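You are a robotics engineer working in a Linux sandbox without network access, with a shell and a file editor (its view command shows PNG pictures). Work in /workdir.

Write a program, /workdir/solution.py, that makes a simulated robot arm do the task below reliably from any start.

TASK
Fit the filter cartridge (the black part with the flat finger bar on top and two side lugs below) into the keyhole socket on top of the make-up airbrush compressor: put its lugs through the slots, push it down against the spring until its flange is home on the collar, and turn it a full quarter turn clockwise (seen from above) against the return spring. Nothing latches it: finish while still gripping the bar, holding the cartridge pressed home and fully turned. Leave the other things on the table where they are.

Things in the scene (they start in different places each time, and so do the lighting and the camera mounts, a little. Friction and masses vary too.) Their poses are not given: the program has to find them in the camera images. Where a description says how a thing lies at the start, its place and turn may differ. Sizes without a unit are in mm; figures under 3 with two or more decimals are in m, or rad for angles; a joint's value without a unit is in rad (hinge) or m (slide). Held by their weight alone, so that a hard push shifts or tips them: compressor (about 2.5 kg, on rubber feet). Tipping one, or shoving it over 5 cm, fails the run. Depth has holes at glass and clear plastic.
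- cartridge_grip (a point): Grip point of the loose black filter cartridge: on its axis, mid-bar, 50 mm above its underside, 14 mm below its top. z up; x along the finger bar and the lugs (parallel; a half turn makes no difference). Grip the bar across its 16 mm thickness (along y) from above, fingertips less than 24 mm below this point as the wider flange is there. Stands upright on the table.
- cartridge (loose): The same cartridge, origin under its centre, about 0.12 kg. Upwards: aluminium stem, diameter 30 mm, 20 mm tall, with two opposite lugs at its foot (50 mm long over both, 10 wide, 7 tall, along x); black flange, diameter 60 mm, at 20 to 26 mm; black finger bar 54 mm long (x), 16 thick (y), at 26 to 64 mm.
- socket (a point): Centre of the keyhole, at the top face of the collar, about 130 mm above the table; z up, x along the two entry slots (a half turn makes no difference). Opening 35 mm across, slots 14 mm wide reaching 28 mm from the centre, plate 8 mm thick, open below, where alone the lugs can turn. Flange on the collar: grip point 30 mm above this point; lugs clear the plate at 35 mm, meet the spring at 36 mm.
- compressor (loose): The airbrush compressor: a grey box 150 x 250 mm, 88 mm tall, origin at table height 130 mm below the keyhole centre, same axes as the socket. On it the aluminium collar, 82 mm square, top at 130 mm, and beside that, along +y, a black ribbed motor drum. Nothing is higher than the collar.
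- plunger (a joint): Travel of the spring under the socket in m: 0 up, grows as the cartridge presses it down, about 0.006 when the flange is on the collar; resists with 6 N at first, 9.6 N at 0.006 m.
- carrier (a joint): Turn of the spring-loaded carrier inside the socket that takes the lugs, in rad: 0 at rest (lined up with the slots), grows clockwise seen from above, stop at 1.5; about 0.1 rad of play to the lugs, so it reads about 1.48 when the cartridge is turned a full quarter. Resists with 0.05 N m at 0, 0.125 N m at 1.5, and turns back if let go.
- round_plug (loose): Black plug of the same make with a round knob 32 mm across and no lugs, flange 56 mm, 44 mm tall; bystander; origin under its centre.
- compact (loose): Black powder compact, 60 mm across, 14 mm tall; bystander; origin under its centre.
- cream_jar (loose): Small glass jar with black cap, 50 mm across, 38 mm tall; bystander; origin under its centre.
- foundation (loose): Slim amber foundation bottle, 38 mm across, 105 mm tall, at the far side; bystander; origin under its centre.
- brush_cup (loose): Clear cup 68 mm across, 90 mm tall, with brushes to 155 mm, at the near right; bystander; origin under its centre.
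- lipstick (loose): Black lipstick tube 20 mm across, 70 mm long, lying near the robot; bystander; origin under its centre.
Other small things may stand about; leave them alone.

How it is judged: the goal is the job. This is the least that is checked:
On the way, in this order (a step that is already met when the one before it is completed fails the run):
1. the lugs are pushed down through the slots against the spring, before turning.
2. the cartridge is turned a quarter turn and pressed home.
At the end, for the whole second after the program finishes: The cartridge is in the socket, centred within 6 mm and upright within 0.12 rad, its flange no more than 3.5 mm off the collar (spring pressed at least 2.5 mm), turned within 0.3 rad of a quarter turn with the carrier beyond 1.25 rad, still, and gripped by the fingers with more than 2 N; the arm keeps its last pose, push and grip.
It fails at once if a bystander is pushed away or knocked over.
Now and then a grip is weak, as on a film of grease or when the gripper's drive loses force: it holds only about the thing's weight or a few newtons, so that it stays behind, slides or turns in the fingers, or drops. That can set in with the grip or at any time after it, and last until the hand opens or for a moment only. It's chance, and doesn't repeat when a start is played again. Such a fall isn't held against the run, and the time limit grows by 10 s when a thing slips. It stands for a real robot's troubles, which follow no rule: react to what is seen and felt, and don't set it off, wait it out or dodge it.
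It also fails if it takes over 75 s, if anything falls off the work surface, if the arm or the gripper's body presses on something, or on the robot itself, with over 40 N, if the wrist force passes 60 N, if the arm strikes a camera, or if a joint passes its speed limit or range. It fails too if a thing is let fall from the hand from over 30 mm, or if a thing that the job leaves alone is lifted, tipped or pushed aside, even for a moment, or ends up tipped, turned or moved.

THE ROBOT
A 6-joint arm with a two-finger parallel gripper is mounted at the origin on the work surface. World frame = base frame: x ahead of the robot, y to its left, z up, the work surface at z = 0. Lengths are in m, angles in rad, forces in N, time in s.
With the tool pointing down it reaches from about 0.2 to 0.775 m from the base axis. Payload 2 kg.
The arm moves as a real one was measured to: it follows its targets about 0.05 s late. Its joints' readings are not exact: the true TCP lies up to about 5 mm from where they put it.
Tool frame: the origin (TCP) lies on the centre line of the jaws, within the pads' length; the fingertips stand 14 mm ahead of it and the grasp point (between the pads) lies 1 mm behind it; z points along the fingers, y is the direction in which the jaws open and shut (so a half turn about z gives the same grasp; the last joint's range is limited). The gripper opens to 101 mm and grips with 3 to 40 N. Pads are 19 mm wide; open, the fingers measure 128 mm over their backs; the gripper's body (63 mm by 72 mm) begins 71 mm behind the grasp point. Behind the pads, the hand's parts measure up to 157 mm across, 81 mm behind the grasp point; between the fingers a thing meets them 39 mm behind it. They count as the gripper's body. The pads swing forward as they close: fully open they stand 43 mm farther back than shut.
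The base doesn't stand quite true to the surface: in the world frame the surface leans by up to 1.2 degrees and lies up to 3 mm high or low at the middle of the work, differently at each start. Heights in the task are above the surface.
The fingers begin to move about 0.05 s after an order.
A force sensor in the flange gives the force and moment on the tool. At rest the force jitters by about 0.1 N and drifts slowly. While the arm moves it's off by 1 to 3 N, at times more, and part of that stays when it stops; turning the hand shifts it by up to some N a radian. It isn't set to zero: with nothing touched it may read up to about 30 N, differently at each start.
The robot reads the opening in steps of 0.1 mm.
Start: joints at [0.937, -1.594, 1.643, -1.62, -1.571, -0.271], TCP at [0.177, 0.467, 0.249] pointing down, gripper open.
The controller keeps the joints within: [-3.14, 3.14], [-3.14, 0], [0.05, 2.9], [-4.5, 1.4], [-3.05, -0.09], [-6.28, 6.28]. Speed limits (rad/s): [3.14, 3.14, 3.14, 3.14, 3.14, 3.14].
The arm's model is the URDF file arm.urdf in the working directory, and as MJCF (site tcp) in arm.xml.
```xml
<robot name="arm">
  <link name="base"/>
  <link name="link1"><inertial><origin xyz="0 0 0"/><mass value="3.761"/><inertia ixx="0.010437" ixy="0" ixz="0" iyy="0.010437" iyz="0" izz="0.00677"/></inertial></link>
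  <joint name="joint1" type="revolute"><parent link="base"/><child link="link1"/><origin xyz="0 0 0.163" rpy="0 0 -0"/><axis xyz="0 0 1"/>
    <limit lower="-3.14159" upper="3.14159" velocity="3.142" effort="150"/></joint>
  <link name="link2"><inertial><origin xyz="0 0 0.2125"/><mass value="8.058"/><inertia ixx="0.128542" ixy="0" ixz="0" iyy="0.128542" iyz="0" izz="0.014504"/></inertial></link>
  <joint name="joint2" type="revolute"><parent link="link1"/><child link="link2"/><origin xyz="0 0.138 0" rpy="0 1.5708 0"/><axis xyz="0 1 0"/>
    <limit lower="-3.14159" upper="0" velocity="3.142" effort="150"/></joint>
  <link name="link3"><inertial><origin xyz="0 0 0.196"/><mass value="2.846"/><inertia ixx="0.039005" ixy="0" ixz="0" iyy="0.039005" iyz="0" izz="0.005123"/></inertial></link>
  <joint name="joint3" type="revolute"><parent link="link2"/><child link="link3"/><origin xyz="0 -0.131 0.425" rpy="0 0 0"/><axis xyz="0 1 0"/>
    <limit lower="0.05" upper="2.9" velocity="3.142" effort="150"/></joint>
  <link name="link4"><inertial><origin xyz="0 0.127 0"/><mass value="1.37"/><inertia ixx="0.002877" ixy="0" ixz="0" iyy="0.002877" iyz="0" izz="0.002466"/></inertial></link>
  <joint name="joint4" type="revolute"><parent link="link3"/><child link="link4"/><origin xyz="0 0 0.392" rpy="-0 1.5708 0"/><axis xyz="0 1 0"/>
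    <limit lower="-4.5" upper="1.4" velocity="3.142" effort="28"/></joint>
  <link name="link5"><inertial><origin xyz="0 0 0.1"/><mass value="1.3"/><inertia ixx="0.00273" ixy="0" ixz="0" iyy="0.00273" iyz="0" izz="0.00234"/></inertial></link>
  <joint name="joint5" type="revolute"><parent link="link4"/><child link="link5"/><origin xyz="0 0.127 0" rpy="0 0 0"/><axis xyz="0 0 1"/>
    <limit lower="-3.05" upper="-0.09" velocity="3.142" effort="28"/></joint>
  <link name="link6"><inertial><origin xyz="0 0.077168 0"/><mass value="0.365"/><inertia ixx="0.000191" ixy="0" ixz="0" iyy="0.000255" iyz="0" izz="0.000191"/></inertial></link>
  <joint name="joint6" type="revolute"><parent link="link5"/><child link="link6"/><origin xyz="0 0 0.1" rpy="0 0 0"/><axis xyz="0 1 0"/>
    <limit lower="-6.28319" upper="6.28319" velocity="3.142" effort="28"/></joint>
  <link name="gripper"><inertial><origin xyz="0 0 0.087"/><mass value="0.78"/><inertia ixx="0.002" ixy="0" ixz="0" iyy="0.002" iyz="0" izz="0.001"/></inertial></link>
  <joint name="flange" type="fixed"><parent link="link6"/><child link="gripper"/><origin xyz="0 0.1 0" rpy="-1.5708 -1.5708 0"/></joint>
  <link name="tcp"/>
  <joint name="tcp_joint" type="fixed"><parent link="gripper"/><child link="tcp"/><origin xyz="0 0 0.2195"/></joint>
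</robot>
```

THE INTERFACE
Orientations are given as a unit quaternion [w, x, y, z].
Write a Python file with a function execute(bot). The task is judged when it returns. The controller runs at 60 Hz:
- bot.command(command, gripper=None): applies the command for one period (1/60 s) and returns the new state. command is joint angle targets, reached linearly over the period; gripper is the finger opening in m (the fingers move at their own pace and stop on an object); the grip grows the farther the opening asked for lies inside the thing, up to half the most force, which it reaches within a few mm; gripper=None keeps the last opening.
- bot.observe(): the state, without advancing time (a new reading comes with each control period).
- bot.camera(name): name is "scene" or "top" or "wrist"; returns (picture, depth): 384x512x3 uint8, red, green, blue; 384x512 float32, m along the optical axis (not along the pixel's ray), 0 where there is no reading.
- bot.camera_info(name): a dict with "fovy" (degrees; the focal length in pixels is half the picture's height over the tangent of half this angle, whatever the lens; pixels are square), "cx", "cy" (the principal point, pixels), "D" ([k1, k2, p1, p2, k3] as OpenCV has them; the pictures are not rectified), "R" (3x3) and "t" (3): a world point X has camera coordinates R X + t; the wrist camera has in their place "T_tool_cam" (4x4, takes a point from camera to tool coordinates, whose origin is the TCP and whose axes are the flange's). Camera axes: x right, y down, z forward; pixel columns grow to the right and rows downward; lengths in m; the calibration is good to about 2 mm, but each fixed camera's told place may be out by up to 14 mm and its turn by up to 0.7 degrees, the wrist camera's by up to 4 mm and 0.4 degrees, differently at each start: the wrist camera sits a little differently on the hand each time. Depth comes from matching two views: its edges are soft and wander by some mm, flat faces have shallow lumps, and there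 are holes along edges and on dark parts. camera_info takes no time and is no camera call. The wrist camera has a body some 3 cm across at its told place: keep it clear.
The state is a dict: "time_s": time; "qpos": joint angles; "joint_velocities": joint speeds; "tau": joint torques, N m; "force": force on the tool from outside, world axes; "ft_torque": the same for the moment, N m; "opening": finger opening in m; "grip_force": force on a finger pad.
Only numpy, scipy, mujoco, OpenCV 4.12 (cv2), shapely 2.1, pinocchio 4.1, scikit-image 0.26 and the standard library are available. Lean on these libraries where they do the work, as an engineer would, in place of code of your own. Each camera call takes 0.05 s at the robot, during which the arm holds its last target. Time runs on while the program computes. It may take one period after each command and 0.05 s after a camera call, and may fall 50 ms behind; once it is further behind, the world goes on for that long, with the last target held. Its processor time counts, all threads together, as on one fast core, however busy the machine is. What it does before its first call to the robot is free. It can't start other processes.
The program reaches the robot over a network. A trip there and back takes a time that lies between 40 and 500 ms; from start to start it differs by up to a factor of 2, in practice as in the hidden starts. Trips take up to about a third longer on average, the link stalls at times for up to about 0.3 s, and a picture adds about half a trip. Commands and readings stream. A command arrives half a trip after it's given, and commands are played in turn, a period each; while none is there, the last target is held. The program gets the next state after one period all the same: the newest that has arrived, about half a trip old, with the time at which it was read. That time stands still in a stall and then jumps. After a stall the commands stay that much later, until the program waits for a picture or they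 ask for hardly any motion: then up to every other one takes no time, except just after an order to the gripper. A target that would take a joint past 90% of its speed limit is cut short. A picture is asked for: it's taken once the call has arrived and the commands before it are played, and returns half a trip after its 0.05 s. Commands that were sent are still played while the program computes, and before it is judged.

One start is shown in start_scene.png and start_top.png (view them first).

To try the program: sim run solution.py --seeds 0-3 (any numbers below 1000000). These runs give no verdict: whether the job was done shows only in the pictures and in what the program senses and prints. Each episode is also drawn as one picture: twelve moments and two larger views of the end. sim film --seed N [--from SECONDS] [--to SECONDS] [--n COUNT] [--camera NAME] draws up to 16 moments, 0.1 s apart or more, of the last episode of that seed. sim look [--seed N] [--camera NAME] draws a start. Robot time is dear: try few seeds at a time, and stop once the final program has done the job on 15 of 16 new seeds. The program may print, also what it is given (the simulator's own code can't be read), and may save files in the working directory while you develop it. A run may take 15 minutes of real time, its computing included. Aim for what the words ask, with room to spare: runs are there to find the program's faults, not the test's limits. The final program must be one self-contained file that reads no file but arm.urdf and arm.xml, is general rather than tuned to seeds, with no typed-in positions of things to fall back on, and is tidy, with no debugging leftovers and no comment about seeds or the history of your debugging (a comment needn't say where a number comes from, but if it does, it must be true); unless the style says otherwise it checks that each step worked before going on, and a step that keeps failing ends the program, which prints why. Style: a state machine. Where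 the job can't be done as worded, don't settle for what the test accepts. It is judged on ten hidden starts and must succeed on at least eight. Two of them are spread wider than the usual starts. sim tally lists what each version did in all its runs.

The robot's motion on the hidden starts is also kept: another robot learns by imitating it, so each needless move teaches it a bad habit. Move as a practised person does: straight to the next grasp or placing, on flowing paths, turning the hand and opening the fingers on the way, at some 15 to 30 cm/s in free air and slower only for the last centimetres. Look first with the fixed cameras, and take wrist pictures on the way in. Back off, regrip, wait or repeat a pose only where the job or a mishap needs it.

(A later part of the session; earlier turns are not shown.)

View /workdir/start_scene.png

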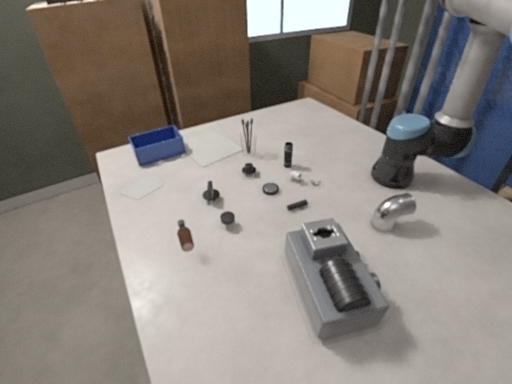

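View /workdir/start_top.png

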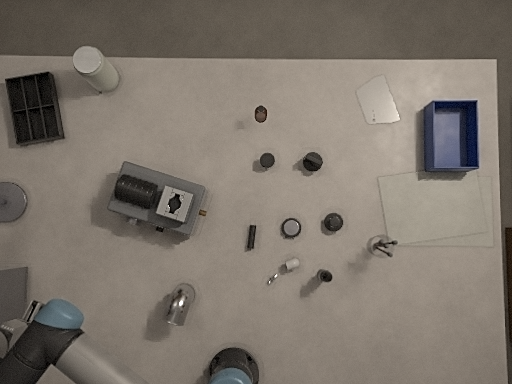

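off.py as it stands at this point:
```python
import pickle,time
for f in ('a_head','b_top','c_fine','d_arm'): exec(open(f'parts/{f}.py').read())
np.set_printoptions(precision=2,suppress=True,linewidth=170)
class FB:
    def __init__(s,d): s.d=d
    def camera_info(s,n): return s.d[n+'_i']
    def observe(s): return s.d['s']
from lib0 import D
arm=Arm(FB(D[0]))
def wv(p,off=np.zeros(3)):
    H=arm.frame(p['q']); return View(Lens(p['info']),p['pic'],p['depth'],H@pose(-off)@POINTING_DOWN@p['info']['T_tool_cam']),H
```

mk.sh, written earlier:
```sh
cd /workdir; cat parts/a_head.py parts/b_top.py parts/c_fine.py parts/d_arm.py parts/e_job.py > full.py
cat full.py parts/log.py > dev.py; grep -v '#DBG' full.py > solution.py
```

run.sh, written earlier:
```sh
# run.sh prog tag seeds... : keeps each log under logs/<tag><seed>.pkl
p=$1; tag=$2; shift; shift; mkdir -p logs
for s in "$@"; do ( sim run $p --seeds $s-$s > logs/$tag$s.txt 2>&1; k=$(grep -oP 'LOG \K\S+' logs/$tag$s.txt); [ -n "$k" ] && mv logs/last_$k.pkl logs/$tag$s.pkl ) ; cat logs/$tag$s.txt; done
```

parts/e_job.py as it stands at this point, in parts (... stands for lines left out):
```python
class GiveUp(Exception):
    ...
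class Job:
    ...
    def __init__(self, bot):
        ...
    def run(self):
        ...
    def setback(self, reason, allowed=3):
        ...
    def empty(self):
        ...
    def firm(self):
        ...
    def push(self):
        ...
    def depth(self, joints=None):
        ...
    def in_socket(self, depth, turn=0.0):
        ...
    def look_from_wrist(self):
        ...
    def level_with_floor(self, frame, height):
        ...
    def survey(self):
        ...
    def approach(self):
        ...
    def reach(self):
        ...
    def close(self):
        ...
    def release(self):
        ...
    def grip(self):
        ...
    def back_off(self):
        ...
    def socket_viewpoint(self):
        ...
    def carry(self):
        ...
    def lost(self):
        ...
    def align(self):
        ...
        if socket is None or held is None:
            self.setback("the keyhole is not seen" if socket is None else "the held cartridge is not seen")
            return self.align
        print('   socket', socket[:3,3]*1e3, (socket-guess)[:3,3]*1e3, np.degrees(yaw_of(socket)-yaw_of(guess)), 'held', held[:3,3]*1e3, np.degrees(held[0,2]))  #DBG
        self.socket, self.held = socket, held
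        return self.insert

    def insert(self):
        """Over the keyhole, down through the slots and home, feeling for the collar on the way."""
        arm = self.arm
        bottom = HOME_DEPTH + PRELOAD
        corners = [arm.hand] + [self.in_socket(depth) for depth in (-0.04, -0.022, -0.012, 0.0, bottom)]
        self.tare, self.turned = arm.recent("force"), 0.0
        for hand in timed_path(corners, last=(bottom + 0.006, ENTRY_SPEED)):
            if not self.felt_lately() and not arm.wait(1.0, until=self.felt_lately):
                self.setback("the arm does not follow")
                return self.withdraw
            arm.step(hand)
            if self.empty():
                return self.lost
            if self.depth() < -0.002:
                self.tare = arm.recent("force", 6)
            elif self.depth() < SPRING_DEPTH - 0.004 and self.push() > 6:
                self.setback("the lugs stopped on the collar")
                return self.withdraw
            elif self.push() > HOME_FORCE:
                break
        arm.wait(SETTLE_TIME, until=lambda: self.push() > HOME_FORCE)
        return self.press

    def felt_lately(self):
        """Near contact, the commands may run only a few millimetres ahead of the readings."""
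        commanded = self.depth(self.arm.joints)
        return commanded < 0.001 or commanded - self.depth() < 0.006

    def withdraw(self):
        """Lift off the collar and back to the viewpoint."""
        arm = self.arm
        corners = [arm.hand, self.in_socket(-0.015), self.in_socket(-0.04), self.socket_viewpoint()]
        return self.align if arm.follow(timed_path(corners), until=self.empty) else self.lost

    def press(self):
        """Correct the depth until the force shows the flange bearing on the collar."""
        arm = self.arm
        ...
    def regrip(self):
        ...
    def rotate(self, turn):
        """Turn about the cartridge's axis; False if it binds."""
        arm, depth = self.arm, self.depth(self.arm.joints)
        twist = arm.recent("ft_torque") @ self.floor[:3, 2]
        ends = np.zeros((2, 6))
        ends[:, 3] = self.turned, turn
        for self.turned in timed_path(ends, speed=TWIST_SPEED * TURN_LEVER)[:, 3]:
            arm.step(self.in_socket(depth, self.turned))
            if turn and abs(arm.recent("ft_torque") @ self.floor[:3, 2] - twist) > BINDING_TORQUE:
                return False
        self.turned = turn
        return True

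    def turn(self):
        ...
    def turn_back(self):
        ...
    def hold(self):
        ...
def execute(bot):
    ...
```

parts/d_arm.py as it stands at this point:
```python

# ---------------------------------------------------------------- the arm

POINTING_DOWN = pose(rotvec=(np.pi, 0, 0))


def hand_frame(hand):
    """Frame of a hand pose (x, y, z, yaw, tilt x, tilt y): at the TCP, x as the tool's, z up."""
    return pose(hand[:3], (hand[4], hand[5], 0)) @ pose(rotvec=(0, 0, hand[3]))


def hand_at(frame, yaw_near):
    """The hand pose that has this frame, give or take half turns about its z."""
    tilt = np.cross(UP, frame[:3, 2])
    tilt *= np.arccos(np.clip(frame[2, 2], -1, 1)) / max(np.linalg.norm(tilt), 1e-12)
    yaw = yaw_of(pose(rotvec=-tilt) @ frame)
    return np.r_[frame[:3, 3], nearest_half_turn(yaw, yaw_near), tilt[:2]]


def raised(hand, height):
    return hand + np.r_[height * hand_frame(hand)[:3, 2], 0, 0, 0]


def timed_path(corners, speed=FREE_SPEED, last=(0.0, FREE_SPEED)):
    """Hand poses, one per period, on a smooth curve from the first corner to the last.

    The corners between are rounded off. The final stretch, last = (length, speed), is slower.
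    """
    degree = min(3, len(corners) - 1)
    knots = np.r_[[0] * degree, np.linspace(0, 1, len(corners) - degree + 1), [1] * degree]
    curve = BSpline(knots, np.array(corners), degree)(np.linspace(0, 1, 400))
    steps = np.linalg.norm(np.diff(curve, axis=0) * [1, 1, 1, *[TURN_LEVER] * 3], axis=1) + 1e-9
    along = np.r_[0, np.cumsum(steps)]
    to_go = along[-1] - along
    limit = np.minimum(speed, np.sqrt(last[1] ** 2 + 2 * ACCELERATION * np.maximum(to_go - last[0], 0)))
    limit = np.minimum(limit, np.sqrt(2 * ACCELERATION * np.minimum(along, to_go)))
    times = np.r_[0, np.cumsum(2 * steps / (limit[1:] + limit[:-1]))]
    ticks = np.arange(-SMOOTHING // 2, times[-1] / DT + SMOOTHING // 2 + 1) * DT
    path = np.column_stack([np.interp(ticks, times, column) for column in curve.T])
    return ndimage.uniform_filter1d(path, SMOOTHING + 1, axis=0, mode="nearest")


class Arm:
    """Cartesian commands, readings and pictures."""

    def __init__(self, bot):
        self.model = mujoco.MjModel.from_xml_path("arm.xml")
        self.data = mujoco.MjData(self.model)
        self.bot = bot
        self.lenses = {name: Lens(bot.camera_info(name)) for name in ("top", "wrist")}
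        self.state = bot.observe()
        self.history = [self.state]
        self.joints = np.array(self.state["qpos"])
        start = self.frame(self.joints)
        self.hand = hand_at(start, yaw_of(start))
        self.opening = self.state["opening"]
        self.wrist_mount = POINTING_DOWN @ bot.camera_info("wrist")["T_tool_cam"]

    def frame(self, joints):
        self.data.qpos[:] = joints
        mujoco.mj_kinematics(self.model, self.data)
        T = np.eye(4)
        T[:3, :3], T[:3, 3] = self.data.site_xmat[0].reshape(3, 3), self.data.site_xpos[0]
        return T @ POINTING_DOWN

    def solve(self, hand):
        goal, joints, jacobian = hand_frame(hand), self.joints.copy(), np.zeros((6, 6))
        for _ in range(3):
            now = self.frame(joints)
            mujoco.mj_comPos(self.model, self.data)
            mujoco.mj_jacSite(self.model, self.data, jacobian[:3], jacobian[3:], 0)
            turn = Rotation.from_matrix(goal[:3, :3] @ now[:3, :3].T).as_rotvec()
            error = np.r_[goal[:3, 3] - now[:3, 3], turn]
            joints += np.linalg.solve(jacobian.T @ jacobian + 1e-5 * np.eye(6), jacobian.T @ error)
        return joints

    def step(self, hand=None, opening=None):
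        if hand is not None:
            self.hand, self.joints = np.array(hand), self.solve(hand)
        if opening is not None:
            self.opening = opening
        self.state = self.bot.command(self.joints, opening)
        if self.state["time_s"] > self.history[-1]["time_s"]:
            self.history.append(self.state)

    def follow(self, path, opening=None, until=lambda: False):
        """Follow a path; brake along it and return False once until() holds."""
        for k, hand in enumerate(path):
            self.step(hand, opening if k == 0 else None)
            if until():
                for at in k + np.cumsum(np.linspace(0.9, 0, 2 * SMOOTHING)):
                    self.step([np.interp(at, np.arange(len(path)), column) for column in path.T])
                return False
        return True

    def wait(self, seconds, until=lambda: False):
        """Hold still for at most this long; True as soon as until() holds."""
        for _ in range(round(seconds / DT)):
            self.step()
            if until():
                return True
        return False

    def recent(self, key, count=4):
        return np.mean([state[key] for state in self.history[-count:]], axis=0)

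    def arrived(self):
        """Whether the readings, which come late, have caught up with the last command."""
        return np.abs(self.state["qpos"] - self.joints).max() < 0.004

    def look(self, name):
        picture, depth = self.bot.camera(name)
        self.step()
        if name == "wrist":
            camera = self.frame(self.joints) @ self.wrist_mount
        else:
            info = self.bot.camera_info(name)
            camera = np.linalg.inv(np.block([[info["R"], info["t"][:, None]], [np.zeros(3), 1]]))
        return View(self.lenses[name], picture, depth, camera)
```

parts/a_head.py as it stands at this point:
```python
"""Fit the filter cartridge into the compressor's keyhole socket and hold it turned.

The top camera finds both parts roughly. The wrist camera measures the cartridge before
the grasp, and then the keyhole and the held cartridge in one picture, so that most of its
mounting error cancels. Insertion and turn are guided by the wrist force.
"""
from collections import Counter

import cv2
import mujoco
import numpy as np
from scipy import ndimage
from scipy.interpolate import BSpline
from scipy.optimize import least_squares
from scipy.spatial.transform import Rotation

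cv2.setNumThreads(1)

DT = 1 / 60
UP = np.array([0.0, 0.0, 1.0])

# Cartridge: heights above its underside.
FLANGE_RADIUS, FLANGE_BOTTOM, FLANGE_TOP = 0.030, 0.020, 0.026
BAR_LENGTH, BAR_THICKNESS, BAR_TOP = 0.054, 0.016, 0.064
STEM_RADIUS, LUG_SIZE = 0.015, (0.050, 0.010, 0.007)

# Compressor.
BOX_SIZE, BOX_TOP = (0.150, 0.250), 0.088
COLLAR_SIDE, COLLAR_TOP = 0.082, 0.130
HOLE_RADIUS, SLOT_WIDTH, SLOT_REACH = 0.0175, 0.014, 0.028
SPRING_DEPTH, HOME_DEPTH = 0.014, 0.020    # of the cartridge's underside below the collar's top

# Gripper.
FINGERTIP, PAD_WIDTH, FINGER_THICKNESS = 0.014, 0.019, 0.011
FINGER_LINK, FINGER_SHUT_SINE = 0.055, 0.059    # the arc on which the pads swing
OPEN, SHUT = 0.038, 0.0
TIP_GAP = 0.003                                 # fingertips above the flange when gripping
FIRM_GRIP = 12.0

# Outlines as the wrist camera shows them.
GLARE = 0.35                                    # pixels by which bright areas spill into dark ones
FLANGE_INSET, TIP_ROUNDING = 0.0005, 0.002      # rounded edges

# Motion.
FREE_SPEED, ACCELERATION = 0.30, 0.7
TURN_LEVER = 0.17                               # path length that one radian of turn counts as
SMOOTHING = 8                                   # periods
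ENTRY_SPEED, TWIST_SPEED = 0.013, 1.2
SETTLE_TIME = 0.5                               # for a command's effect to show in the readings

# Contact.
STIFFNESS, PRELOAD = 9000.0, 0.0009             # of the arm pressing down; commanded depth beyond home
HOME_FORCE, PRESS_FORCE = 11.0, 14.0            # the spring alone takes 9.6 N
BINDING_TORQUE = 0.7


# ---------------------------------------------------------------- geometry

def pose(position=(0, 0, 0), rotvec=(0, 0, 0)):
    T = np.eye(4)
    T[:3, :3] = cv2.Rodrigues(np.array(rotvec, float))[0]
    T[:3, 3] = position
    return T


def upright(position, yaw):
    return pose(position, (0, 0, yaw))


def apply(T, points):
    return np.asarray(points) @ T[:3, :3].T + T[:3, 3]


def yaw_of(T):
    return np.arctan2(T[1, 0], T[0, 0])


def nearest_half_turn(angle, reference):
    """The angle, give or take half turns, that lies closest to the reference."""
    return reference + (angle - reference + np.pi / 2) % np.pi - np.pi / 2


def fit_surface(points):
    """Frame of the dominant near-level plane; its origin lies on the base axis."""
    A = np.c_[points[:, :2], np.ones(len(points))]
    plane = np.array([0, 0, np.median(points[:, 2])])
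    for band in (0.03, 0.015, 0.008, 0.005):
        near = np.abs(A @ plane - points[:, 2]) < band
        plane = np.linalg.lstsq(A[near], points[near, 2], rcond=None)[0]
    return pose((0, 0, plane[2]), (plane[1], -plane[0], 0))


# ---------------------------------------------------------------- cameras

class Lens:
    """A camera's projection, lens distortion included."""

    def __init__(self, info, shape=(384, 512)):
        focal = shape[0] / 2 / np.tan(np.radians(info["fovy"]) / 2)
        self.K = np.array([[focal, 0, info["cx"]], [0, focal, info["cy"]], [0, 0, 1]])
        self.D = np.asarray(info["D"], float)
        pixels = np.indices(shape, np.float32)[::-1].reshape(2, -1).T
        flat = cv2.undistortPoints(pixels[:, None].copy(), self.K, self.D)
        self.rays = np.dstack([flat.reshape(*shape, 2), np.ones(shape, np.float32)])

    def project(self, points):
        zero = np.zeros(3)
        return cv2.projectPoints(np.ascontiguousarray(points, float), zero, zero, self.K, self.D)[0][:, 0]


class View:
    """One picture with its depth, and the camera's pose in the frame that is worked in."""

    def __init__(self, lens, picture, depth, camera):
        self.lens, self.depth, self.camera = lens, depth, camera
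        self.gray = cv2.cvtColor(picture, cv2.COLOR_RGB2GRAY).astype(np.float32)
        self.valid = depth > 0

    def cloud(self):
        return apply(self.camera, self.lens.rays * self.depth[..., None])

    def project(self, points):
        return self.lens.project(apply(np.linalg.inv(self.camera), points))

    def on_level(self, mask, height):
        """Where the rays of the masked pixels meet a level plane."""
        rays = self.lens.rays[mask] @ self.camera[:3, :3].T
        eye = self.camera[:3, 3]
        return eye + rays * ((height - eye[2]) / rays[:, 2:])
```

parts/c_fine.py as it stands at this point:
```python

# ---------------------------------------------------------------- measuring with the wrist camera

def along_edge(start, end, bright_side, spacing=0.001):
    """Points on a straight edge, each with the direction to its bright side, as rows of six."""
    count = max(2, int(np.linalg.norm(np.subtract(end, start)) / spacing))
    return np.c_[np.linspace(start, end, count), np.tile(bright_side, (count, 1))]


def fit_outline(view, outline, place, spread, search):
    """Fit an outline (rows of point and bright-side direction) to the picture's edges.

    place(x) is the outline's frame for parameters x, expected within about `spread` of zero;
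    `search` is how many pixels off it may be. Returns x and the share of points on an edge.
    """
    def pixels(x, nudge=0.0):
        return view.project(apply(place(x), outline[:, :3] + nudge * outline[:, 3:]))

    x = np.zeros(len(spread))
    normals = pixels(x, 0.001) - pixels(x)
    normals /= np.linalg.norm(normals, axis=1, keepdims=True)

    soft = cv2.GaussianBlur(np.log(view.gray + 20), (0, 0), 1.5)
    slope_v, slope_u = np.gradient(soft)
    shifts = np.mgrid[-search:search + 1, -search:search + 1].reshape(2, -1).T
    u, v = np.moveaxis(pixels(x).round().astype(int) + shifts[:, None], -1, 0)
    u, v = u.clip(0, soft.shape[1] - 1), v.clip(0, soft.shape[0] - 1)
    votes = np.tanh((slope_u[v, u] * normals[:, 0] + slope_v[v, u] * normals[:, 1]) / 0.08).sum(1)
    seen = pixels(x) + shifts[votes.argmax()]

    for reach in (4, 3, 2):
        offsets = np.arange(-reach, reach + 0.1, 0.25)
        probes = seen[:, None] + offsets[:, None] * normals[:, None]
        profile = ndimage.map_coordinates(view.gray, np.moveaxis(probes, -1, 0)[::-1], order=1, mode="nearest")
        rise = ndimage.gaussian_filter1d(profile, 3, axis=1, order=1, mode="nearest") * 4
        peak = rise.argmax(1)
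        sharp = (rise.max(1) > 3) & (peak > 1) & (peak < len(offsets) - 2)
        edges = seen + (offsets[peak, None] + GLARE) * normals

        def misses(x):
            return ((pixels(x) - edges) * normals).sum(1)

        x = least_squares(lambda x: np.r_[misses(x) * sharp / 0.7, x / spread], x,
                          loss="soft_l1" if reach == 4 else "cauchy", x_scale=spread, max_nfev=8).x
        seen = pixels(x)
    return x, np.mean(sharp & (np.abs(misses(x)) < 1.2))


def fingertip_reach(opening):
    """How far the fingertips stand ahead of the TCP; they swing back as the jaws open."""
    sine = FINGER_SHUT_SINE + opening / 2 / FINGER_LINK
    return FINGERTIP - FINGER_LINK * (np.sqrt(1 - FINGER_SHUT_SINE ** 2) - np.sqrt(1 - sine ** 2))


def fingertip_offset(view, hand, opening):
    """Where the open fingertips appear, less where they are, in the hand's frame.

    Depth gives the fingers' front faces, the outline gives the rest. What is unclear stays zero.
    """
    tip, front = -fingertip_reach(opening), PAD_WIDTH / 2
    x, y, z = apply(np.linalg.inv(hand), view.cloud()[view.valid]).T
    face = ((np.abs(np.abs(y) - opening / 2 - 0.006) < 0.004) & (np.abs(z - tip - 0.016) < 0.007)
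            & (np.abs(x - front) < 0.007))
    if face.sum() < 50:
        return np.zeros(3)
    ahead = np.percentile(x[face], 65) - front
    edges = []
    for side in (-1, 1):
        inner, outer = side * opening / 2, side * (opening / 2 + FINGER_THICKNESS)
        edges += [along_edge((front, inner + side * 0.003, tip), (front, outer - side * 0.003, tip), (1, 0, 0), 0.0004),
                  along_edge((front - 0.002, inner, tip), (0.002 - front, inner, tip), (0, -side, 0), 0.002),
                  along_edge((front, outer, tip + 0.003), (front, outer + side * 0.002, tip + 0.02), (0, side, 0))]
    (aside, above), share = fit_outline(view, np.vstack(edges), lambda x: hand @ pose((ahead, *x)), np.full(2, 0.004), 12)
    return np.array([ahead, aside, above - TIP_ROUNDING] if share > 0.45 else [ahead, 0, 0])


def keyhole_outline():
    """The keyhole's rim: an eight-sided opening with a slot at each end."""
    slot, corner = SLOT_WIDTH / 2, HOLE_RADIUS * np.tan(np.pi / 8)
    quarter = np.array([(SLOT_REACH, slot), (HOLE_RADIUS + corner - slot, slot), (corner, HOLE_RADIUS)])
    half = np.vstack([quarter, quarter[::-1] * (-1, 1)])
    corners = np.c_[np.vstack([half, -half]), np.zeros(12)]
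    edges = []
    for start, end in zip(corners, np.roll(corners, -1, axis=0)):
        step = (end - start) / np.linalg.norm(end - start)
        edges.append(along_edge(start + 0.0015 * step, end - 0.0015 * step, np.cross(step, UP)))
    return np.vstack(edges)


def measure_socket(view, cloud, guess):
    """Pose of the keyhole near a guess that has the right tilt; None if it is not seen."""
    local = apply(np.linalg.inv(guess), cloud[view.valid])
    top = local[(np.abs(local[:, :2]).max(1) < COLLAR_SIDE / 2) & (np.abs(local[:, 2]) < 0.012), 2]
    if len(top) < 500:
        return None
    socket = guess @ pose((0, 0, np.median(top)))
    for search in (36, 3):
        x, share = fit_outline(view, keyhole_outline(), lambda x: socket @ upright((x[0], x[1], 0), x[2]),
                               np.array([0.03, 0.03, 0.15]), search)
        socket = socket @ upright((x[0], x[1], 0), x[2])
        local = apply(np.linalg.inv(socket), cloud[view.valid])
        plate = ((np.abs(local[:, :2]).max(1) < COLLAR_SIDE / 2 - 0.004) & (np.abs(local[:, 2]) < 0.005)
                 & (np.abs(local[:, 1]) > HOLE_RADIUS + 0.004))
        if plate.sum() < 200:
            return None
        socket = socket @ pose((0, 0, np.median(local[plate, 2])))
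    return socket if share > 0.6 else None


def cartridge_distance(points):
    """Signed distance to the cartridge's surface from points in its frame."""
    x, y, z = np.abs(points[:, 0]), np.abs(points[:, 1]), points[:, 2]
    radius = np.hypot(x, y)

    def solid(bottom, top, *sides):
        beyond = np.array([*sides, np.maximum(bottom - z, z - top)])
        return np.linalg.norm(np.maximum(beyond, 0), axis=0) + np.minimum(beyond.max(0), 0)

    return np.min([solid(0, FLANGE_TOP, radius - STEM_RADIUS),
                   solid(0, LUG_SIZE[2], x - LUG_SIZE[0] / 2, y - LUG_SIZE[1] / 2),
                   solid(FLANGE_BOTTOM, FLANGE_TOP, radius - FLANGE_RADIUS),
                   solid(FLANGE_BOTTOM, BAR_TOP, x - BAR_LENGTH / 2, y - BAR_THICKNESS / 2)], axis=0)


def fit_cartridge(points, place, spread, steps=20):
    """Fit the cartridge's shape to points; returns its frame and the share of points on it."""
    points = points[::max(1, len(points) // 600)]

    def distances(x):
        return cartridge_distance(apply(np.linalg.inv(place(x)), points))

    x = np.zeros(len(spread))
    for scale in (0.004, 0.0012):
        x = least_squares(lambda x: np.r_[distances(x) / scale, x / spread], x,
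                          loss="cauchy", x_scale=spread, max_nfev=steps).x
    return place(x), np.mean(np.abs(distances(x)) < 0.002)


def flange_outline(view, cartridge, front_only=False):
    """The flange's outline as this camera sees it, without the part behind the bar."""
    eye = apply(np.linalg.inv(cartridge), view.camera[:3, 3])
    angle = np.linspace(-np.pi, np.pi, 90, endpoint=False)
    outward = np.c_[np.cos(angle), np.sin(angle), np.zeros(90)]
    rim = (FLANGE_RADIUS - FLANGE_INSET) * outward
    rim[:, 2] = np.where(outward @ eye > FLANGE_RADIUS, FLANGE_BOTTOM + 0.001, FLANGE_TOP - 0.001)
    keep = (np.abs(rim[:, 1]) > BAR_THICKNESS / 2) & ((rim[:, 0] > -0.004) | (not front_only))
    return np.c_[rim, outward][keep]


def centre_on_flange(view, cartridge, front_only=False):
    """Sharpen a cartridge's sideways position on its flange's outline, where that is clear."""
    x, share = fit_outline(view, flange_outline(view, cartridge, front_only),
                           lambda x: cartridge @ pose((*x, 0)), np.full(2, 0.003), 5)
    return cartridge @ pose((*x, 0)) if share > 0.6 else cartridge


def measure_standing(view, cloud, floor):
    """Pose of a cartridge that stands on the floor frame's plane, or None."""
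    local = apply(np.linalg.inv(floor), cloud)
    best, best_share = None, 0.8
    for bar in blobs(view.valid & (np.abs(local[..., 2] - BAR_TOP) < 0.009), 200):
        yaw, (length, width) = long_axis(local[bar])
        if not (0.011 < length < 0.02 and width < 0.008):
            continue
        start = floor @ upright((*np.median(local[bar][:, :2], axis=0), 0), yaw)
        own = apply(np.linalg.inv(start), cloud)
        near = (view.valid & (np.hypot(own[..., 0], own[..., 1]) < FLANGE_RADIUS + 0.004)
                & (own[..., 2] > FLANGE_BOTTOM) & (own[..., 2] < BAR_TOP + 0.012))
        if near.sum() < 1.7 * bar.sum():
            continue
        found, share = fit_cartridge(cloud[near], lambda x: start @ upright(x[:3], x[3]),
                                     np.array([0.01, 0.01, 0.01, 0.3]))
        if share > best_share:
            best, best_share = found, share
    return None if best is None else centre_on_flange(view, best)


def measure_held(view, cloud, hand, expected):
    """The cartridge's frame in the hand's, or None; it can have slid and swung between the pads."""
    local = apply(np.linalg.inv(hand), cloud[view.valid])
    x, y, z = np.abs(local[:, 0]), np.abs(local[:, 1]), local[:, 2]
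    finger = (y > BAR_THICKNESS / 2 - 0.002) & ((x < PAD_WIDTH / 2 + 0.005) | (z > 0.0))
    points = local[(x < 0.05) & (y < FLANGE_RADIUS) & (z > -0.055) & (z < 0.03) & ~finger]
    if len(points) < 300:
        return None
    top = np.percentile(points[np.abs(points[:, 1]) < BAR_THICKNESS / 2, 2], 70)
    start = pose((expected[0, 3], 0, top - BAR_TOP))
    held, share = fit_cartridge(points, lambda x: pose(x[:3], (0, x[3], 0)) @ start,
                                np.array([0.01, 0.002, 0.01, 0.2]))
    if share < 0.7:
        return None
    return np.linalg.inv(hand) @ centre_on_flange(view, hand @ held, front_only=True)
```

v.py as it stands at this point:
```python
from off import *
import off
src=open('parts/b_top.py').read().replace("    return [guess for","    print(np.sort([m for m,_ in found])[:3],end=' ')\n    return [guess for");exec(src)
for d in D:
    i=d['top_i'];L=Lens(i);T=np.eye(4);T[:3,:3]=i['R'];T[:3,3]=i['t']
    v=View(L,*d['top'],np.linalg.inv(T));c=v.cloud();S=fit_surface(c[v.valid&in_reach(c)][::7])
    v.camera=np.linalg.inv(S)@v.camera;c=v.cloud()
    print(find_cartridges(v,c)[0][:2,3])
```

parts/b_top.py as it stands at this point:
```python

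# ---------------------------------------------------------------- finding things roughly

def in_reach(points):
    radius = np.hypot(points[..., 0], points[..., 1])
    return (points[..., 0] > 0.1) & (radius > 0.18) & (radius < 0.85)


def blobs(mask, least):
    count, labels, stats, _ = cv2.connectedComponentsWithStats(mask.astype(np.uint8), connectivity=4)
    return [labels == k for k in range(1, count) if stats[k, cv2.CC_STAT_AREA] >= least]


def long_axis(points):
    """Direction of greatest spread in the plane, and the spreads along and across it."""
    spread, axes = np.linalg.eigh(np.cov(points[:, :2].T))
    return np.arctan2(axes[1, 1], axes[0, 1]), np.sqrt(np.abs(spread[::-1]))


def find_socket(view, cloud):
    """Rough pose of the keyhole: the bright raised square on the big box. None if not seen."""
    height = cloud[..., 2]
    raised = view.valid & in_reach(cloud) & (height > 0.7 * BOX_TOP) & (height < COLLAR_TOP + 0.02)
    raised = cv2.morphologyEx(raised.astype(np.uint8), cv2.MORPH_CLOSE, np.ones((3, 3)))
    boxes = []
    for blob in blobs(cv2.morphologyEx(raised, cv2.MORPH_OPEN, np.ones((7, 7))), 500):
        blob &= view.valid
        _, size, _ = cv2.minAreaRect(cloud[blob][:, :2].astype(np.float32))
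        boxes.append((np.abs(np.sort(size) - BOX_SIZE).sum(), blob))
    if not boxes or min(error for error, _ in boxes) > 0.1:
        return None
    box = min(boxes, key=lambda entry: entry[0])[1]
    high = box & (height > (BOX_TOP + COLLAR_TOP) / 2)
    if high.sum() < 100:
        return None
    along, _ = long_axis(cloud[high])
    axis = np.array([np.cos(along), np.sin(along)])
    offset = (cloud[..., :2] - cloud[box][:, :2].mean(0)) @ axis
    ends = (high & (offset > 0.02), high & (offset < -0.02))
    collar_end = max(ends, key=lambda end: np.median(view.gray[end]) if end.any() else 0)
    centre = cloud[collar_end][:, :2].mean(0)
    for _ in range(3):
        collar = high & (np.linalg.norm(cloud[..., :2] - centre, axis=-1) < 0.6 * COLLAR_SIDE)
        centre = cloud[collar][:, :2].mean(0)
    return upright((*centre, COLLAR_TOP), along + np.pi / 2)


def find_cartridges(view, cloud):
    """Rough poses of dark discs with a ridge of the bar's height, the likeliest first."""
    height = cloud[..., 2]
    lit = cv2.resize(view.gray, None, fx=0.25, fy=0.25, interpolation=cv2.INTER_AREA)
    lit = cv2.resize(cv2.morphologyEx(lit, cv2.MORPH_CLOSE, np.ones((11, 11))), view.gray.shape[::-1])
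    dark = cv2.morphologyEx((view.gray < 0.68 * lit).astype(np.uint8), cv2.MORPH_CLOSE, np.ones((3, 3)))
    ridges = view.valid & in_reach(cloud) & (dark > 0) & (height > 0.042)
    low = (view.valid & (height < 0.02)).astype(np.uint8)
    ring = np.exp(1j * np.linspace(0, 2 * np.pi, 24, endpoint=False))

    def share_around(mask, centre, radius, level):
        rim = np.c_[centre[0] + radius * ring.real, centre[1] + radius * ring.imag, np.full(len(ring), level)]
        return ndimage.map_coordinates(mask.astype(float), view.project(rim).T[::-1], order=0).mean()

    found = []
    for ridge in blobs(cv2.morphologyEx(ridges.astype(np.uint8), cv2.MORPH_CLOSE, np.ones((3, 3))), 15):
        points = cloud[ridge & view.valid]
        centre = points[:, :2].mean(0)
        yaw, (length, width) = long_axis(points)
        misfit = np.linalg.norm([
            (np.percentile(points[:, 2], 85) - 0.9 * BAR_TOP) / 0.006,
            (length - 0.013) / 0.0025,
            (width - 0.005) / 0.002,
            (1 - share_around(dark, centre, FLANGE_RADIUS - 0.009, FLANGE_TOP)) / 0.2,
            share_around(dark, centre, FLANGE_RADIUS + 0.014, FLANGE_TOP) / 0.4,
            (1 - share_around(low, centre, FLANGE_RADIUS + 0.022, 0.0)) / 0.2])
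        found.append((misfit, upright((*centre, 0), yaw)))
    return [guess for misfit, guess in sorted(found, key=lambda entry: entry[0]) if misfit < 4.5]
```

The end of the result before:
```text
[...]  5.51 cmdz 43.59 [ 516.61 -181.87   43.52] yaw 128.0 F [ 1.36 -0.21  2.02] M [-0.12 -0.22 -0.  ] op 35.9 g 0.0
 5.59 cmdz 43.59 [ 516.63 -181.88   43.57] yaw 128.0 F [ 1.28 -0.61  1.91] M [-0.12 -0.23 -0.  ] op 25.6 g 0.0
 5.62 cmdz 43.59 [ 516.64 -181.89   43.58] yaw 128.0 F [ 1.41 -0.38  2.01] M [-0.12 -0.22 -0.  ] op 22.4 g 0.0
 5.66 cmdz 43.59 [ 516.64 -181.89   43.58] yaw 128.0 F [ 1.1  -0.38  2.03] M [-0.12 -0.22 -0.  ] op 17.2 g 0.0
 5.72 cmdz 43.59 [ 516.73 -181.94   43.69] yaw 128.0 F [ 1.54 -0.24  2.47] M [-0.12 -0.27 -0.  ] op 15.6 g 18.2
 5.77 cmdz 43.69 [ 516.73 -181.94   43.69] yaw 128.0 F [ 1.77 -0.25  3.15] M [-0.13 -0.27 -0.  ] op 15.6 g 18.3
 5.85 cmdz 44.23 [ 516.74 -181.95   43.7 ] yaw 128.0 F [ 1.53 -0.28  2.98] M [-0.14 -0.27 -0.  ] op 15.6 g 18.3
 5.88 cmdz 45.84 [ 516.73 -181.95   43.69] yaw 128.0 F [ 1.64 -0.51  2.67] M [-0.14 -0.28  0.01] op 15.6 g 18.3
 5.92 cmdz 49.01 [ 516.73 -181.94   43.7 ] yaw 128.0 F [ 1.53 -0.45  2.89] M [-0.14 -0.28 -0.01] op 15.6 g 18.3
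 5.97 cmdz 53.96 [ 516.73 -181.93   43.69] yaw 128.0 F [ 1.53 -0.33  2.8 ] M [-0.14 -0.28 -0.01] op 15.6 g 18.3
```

```bash
cd /workdir; python - <<'E'
s=open('parts/e_job.py').read()
a=s.index("    def insert(self)");b=s.index("    def withdraw(self)")
s=s[:a]+'''    def insert(self):
        """Over the keyhole, down through the slots and home, feeling for collar and spring on the way."""
        arm = self.arm
        overrun = HOME_DEPTH + 0.005
        corners = [arm.hand] + [self.in_socket(depth) for depth in (-0.04, -0.022, -0.012, 0.0, overrun)]
        path = timed_path(corners, last=(overrun + 0.006, ENTRY_SPEED))
        self.tare, self.turned = arm.recent("force"), 0.0
        progress, home, spring = 0.0, HOME_DEPTH, SPRING_DEPTH
        for _ in range(len(path) + round(3 / DT)):
            commanded, depth, push = self.depth(arm.joints), self.depth(), self.push()
            if self.empty():
                return self.lost
            if depth < -0.002:
                self.tare = arm.recent("force", 6)
            elif depth < SPRING_DEPTH - 0.004 and push > 6:
                self.setback("the lugs stopped on the collar")
                return self.withdraw
            elif push < 2.5:
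                spring = np.clip(depth, SPRING_DEPTH - 0.002, SPRING_DEPTH + 0.002)
            elif depth > SPRING_DEPTH - 0.002:
                home = spring + HOME_DEPTH - SPRING_DEPTH + PRELOAD
            if depth > SPRING_DEPTH - 0.002 and (push > HOME_FORCE or (push > 2.5 and commanded > home)):
                break
            # Near contact the commands may run only a few millimetres ahead of the readings.
            if commanded < 0.001 or commanded - depth < 0.007:
                progress += np.clip((home - commanded) / 0.002, 0.2, 1)
            arm.step(along_path(path, progress))
        print('   spring', spring*1e3, commanded*1e3)  #DBG
        arm.wait(SETTLE_TIME, until=lambda: self.push() > HOME_FORCE)
        return self.press

'''+s[b:]
s=s.replace("if turn and abs(","if 0 < self.turned < turn - 0.1 and abs(")
open('parts/e_job.py','w').write(s)
s=open('parts/d_arm.py').read()
s=s.replace("self.step([np.interp(at, np.arange(len(path)), column) for column in path.T])","self.step(along_path(path, at))")
s=s.replace("class Arm:",'''def along_path(path, periods):
    return np.array([np.interp(periods, np.arange(len(path)), column) for column in path.T])


class Arm:''')
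open('parts/d_arm.py','w').write(s)
s=open('parts/a_head.py').read()
s=s.replace("9000.0, 0.0009","9000.0, 0.0012")
open('parts/a_head.py','w').write(s)
E
bash mk.sh; bash run.sh dev.py g 10 11 12 13 14 15 16 17 | grep -v -E 'LOG|1 run|survey|offset|  (reach|grip|insert|hold|align)$'
```

```text
seed 10: ran (18.86 s, 0.2 s of it while the program computed)
  peaks (forces smoothed over 0.04 s; joint_speed as a share of its limit): {'wrist_N': 13.25, 'joint_speed': 0.38}
  printed:
      0.4 s  approach
       cart [ 377.  -352.8    3.4] [ 0.3 -7.7] 5.420308325181249
      6.6 s  carry
       socket [626.4 207.7 135.4] [4.4 5.2 0.6] -2.2871352876583013 held [ -0.6   0.5 -42. ] 0.9066969916679022
       spring 14.054202170821927 21.26974486404747
     13.8 s  press
     13.8 s  turn
       home 11.035686501395016 20.16992109792693
     15.9 s  press
       trim 10.616353589076212 20.318023699492503
    Done: held home with 13 N, gripped with 20 N.
seed 10 drawn, picture: /workdir/pics/film_24_10.png
seed 11: ran (17.1 s, 0.16 s of it while the program computed)
  peaks (forces smoothed over 0.04 s; joint_speed as a share of its limit): {'wrist_N': 17.88, 'joint_speed': 0.54}
  printed:
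      0.4 s  approach
       cart [ 386.  -268.9   -0.6] [24.7  3.2] -7.207065903842352
      6.4 s  carry
       socket [611.5  97.3 129.9] [ 0.3 -5.3  0.4] 1.607923081117765 held [  0.4   0.1 -42.3] 0.3456204457043621
       spring 14.587548660333391 21.811252611447756
     12.8 s  press
     12.8 s  turn
       home 11.032396249837484 20.69769309485797
     14.8 s  press
    Done: held home with 17 N, gripped with 21 N.
seed 11 drawn, picture: /workdir/pics/film_25_11.png
seed 12: ran (17.47 s, 0.13 s of it while the program computed)
  peaks (forces smoothed over 0.04 s; joint_speed as a share of its limit): {'wrist_N': 26.11, 'joint_speed': 0.38}
  printed:
      0.4 s  approach
       cart [ 523.7 -261.9    5.4] [ -1.1 -14.3] -6.607616099580823
      6.4 s  carry
       socket [483.4 144.7 131.4] [0.5 8.7 0.3] -1.4371764866231014 held [ -0.3   0.3 -42. ] 0.34797186139152536
       spring 13.961982056249731 21.186948917475476
     13.0 s  press
     13.0 s  turn
       home 11.454375862775915 20.037032362294823
     15.2 s  press
    Done: held home with 23 N, gripped with 19 N.
seed 12 drawn, picture: /workdir/pics/film_26_12.png
seed 13: ran (16.72 s, 0.15 s of it while the program computed)
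  peaks (forces smoothed over 0.04 s; joint_speed as a share of its limit): {'wrist_N': 16.83, 'joint_speed': 0.38}
  printed:
      0.3 s  approach
       cart [ 686.1 -165.1    2.1] [ -7.  -18.6] -13.26894340642505
      6.2 s  carry
       socket [639.  204.6 134.6] [-0.8 12.5 -0.1] -1.818392003854824 held [ -0.8   0.3 -42.9] 0.5173007399335099
       spring 14.681959411007952 21.92399687511925
     12.4 s  press
     12.4 s  turn
       home 11.313284747618798 20.559686220945757
     14.6 s  press
    Done: held home with 15 N, gripped with 20 N.
seed 13 drawn, picture: /workdir/pics/film_27_13.png
seed 14: ran (18.12 s, 0.15 s of it while the program computed)
  peaks (forces smoothed over 0.04 s; joint_speed as a share of its limit): {'wrist_N': 14.52, 'joint_speed': 0.38}
  printed:
      0.4 s  approach
       cart [ 529.  -372.9    5.1] [  2.5 -11.7] 12.224435560384736
      6.8 s  carry
       socket [632.8  73.1 133.4] [-0.   1.7  0.1] -3.992219825265344 held [ -0.7   0.3 -42.7] 0.7018762344690502
       spring 14.721728477735535 21.951503698468912
     13.6 s  press
     13.6 s  turn
       home 11.027204108113638 20.80203126129053
     15.7 s  press
    Done: held home with 14 N, gripped with 19 N.
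seed 14 drawn, picture: /workdir/pics/film_28_14.png
seed 15: ran (17.03 s, 0.16 s of it while the program computed)
  peaks (forces smoothed over 0.04 s; joint_speed as a share of its limit): {'wrist_N': 22.8, 'joint_speed': 0.46}
  printed:
      0.4 s  approach
       cart [ 409.8 -229.5   -2.2] [  5.  -10.7] 8.262343790104358
      6.1 s  carry
       socket [528.8 195.3 135.5] [2.1 1.8 0. ] -1.0074723912066912 held [  0.9   0.4 -42.5] 0.2840839629170369
       spring 14.485237564449257 21.714101694998106
     12.7 s  press
     12.7 s  turn
       home 11.119097609416022 20.601860932342316
     14.8 s  press
    Done: held home with 20 N, gripped with 21 N.
seed 15 drawn, picture: /workdir/pics/film_29_15.png
seed 16: ran (15.93 s, 0.13 s of it while the program computed)
  peaks (forces smoothed over 0.04 s; joint_speed as a share of its limit): {'wrist_N': 19.88, 'joint_speed': 0.38}
  printed:
      0.3 s  approach
       cart [ 499.9 -209.8    4.7] [8.9 9.3] -0.10146439443374737
      5.6 s  carry
       socket [450.7 275.4 131.4] [ 1.   9.2 -0. ] -1.5739037951865995 held [ -0.2   0.7 -42.6] 0.057230061616930714
       spring 14.670307201998147 21.911601878359694
     12.0 s  press
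     12.0 s  turn
       home 11.61080810197567 20.679436297115757
     14.0 s  press
    Done: held home with 20 N, gripped with 21 N.
seed 16 drawn, picture: /workdir/pics/film_30_16.png
seed 17: ran (16.51 s, 0.15 s of it while the program computed)
  peaks (forces smoothed over 0.04 s; joint_speed as a share of its limit): {'wrist_N': 17.15, 'joint_speed': 0.38}
  printed:
      0.3 s  approach
       cart [ 391.9 -252.9    0.4] [ 14.6 -20.5] -7.518438830323618
      5.9 s  carry
       socket [615.2 128.1 137.8] [5.8 5.8 0.1] 0.4770752433170459 held [ -0.    0.5 -43.1] 0.48081525542321407
       spring 14.615560062495085 21.83105890032011
     12.2 s  press
     12.2 s  turn
       home 11.138090337142001 20.586184501865482
     14.3 s  press
    Done: held home with 16 N, gripped with 20 N.
seed 17 drawn, picture: /workdir/pics/film_31_17.png
```

```bash
cd /workdir; python - <<'E'
s=open('parts/c_fine.py').read()
s=s.replace('''    for bar in blobs(view.valid & (np.abs(local[..., 2] - BAR_TOP) < 0.009), 200):
''','''    for bar in blobs(view.valid & (np.abs(local[..., 2] - BAR_TOP) < 0.01), 200):
''').replace("best, best_share = None, 0.8","best, best_share = None, 0.75").replace("1.7 * bar","1.5 * bar")
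open('parts/c_fine.py','w').write(s)
s=open('parts/b_top.py').read()
s=s.replace('''def blobs(mask, least):
    count, labels, stats, _ = cv2.connectedComponentsWithStats(mask.astype(np.uint8), connectivity=4)
    return [labels == k for k in range(1, count) if stats[k, cv2.CC_STAT_AREA] >= least]
''','''def closed(mask):
    return cv2.morphologyEx(mask.astype(np.uint8), cv2.MORPH_CLOSE, np.ones((3, 3)))


def blobs(mask, least):
    """The mask's connected parts of at least so many pixels; small holes do not part them."""
    count, labels, stats, _ = cv2.connectedComponentsWithStats(closed(mask), connectivity=4)
    return [(labels == k) & (mask > 0) for k in range(1, count) if stats[k, cv2.CC_STAT_AREA] >= least]
''')
s=s.replace("    raised = cv2.morphologyEx(raised.astype(np.uint8), cv2.MORPH_CLOSE, np.ones((3, 3)))\n","")
s=s.replace("    raised = view.valid","    tall = view.valid").replace("cv2.morphologyEx(raised, cv2.MORPH_OPEN","cv2.morphologyEx(closed(tall), cv2.MORPH_OPEN")
s=s.replace("cv2.morphologyEx((view.gray < 0.68 * lit).astype(np.uint8), cv2.MORPH_CLOSE, np.ones((3, 3)))","closed(view.gray < 0.68 * lit)")
s=s.replace("blobs(cv2.morphologyEx(ridges.astype(np.uint8), cv2.MORPH_CLOSE, np.ones((3, 3))), 15)","blobs(ridges, 15)").replace("cloud[ridge & view.valid]","cloud[ridge]")
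s=s.replace("low = (view.valid & (height < 0.02)).astype(np.uint8)","low = view.valid & (height < 0.02)").replace("misfit < 4.5","misfit < 4")
open('parts/b_top.py','w').write(s)
E
cat > v.py <<'E'
from off import *
import glob
src=(open('parts/b_top.py').read()+open('parts/c_fine.py').read())
src=src.replace("    return [guess for","    print('top',np.sort([m for m,_ in found])[:2],end=' ')\n    return [guess for")
src=src.replace("    box = min(","    print('box %.3f'%min(e for e,_ in boxes),end=' ')\n    box = min(")
src=src.replace("        if share > best_share","        print('stand %.2f r%.1f l%.1f w%.1f'%(share,near.sum()/bar.sum(),length*1e3,width*1e3),end=' ')\n        if share > best_share")
src=src.replace("    if share < 0.7","    print('held %.2f'%share,end=' ')\n    if share < 0.7")
src=src.replace("    return cartridge @ pose","    print('fl %.2f'%share,x*1e3,end=' ')\n    return cartridge @ pose")
src=src.replace("    return np.array([ahead, as","    print('tip %.2f'%share,end=' ')\n    return np.array([ahead, as")
src=src.replace("    return socket if","    SH.append(share)\n    return socket if")
exec(src);SH=[]
rng=np.random.default_rng(0);ends=[]
for f in sorted(glob.glob('logs/g*.pkl')):
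    L,P=pickle.load(open(f,'rb'));print(f[5:-4],end=' ')
    g=np.array([s['grip_force'] for _,_,s in L]);print('gmin %.0f'%g[np.argmax(g>15):].min(),end=' ')
    i=P[0]['info'];T=np.eye(4);T[:3,:3]=i['R'];T[:3,3]=i['t']
    v=View(Lens(i),P[0]['pic'],P[0]['depth'],np.linalg.inv(T));c=v.cloud();v.camera=np.linalg.inv(fit_surface(c[v.valid&in_reach(c)][::7]))@v.camera;c=v.cloud()
    so=find_socket(v,c);gs=find_cartridges(v,c)
    v,H=wv(P[1]);o=fingertip_offset(v,H,P[1]['state']['opening']);v,H=wv(P[1],o);c=v.cloud();S=fit_surface(c[v.valid&(np.abs(c[...,2])<.03)][::15]);ca=measure_standing(v,c,S)
    v,H=wv(P[2],o);c=v.cloud();tb=c[v.valid&(np.abs(c[...,2])<.03)];S=fit_surface(tb[::15]);measure_held(v,c,H,pose((0,0,-.042)))
    g0=S@upright((*(so[:2,3]+ca[:2,3]-gs[0][:2,3]),.13),yaw_of(so));SH.clear();r=measure_socket(v,c,g0);print('sock %.2f'%SH[0],len(tb),end=' ')
    res=[]
    for k in range(10):
        a=rng.uniform(0,6.3);q=measure_socket(v,c,r@upright((.024*np.cos(a),.024*np.sin(a),0),rng.choice([-.17,.17])))
        res.append('-' if q is None else ('.' if np.linalg.norm((q-r)[:3,3])<.0005 and abs(yaw_of(np.linalg.inv(r)@q))<.015 else 'X'))
    print(''.join(res));ends.append(P[-1]['pic'][60:330,120:390,::-1])
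cv2.imwrite('a.png',np.vstack([np.hstack(ends[i*7:i*7+7]) for i in range(2)]))
E
OMP_NUM_THREADS=1 python v.py
```

View /workdir/a.png

```text
g10 gmin 18 box 0.021 top [1.13 3.44] tip 0.78 stand 0.93 r2.7 l14.9 w4.1 fl 0.99 [-0.61  0.6 ] held 0.97 fl 1.00 [ 0.45 -0.77] sock 1.00 118668 ..........
g11 gmin 18 box 0.015 top [1.68 4.05] tip 0.78 stand 0.93 r3.0 l14.9 w4.0 stand 0.59 r2.4 l17.6 w4.8 fl 0.97 [-0.15  0.39] held 0.96 fl 1.00 [0.27 0.43] sock 0.97 103846 ..........
g12 gmin 18 box 0.017 top [1.3  2.36] tip 0.75 stand 0.95 r2.8 l15.2 w4.1 fl 0.99 [0.16 0.25] held 0.97 fl 1.00 [-0.12  1.45] sock 1.00 107579 ..........
g13 gmin 18 box 0.017 top [1.56 5.73] tip 0.79 stand 0.91 r2.7 l14.4 w4.2 fl 0.97 [-0.71 -1.34] held 0.95 fl 0.98 [-0.11  0.48] sock 0.99 117404 ..........
g14 gmin 18 box 0.020 top [0.83 7.05] tip 0.81 stand 0.93 r2.9 l14.8 w4.0 fl 0.99 [-0.67 -0.24] held 0.97 fl 1.00 [ 0.05 -0.42] sock 1.00 107912 ..........
g15 gmin 18 box 0.019 top [0.42 2.92] tip 0.79 stand 0.93 r2.7 l15.4 w4.4 fl 0.95 [-0.1   0.27] held 0.97 fl 1.00 [ 0.57 -0.46] sock 0.99 105060 ..........
g16 gmin 18 box 0.016 top [0.75 2.71] tip 0.79 stand 0.93 r2.8 l15.1 w4.1 fl 0.97 [-0.95 -0.34] held 0.95 fl 1.00 [0.05 1.03] sock 1.00 116330 ..........
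g17 gmin 18 box 0.019 top [1.01 3.35] tip 0.82 stand 0.94 r2.5 l14.5 w4.4 stand 0.53 r6.6 l12.8 w2.4 fl 0.97 [-0.89 -0.6 ] held 0.97 fl 1.00 [ 0.25 -0.15] sock 0.99 111482 ..........
g3 gmin 18 box 0.014 top [1.35 4.04] tip 0.79 stand 0.93 r2.8 l14.9 w3.9 fl 0.99 [-0.47  0.8 ] held 0.97 fl 1.00 [ 0.13 -0.34] sock 1.00 116931 ..........
g4 gmin 18 box 0.017 top [0.65 4.45] tip 0.76 stand 0.94 r2.8 l15.2 w4.3 fl 0.99 [-0.51  0.14] held 0.96 fl 1.00 [0.85 0.14] sock 1.00 94959 ..........
g5 gmin 17 box 0.014 top [1.05 2.78] tip 0.79 stand 0.94 r2.7 l15.0 w4.2 fl 1.00 [ 0.28 -0.92] held 0.95 fl 1.00 [-0.04 -1.36] sock 0.99 115446 ..........
g7 gmin 18 box 0.015 top [0.71 3.77] tip 0.85 stand 0.95 r2.6 l15.2 w4.3 fl 0.99 [-0.5  -0.35] held 0.96 fl 1.00 [ 0.26 -0.21] sock 0.94 118020 ..........
g8 gmin 18 box 0.026 top [0.55 3.06] tip 0.82 stand 0.93 r2.6 l14.4 w4.3 fl 0.99 [1.15 0.39] held 0.97 fl 1.00 [0.13 1.36] sock 1.00 112973 ..........
g9 gmin 18 box 0.013 top [0.6 6. ] tip 0.74 stand 0.95 r2.7 l15.2 w4.6 fl 0.97 [0.55 0.11] held 0.97 fl 1.00 [ 0.03 -1.78] sock 0.99 106212 ..........
```

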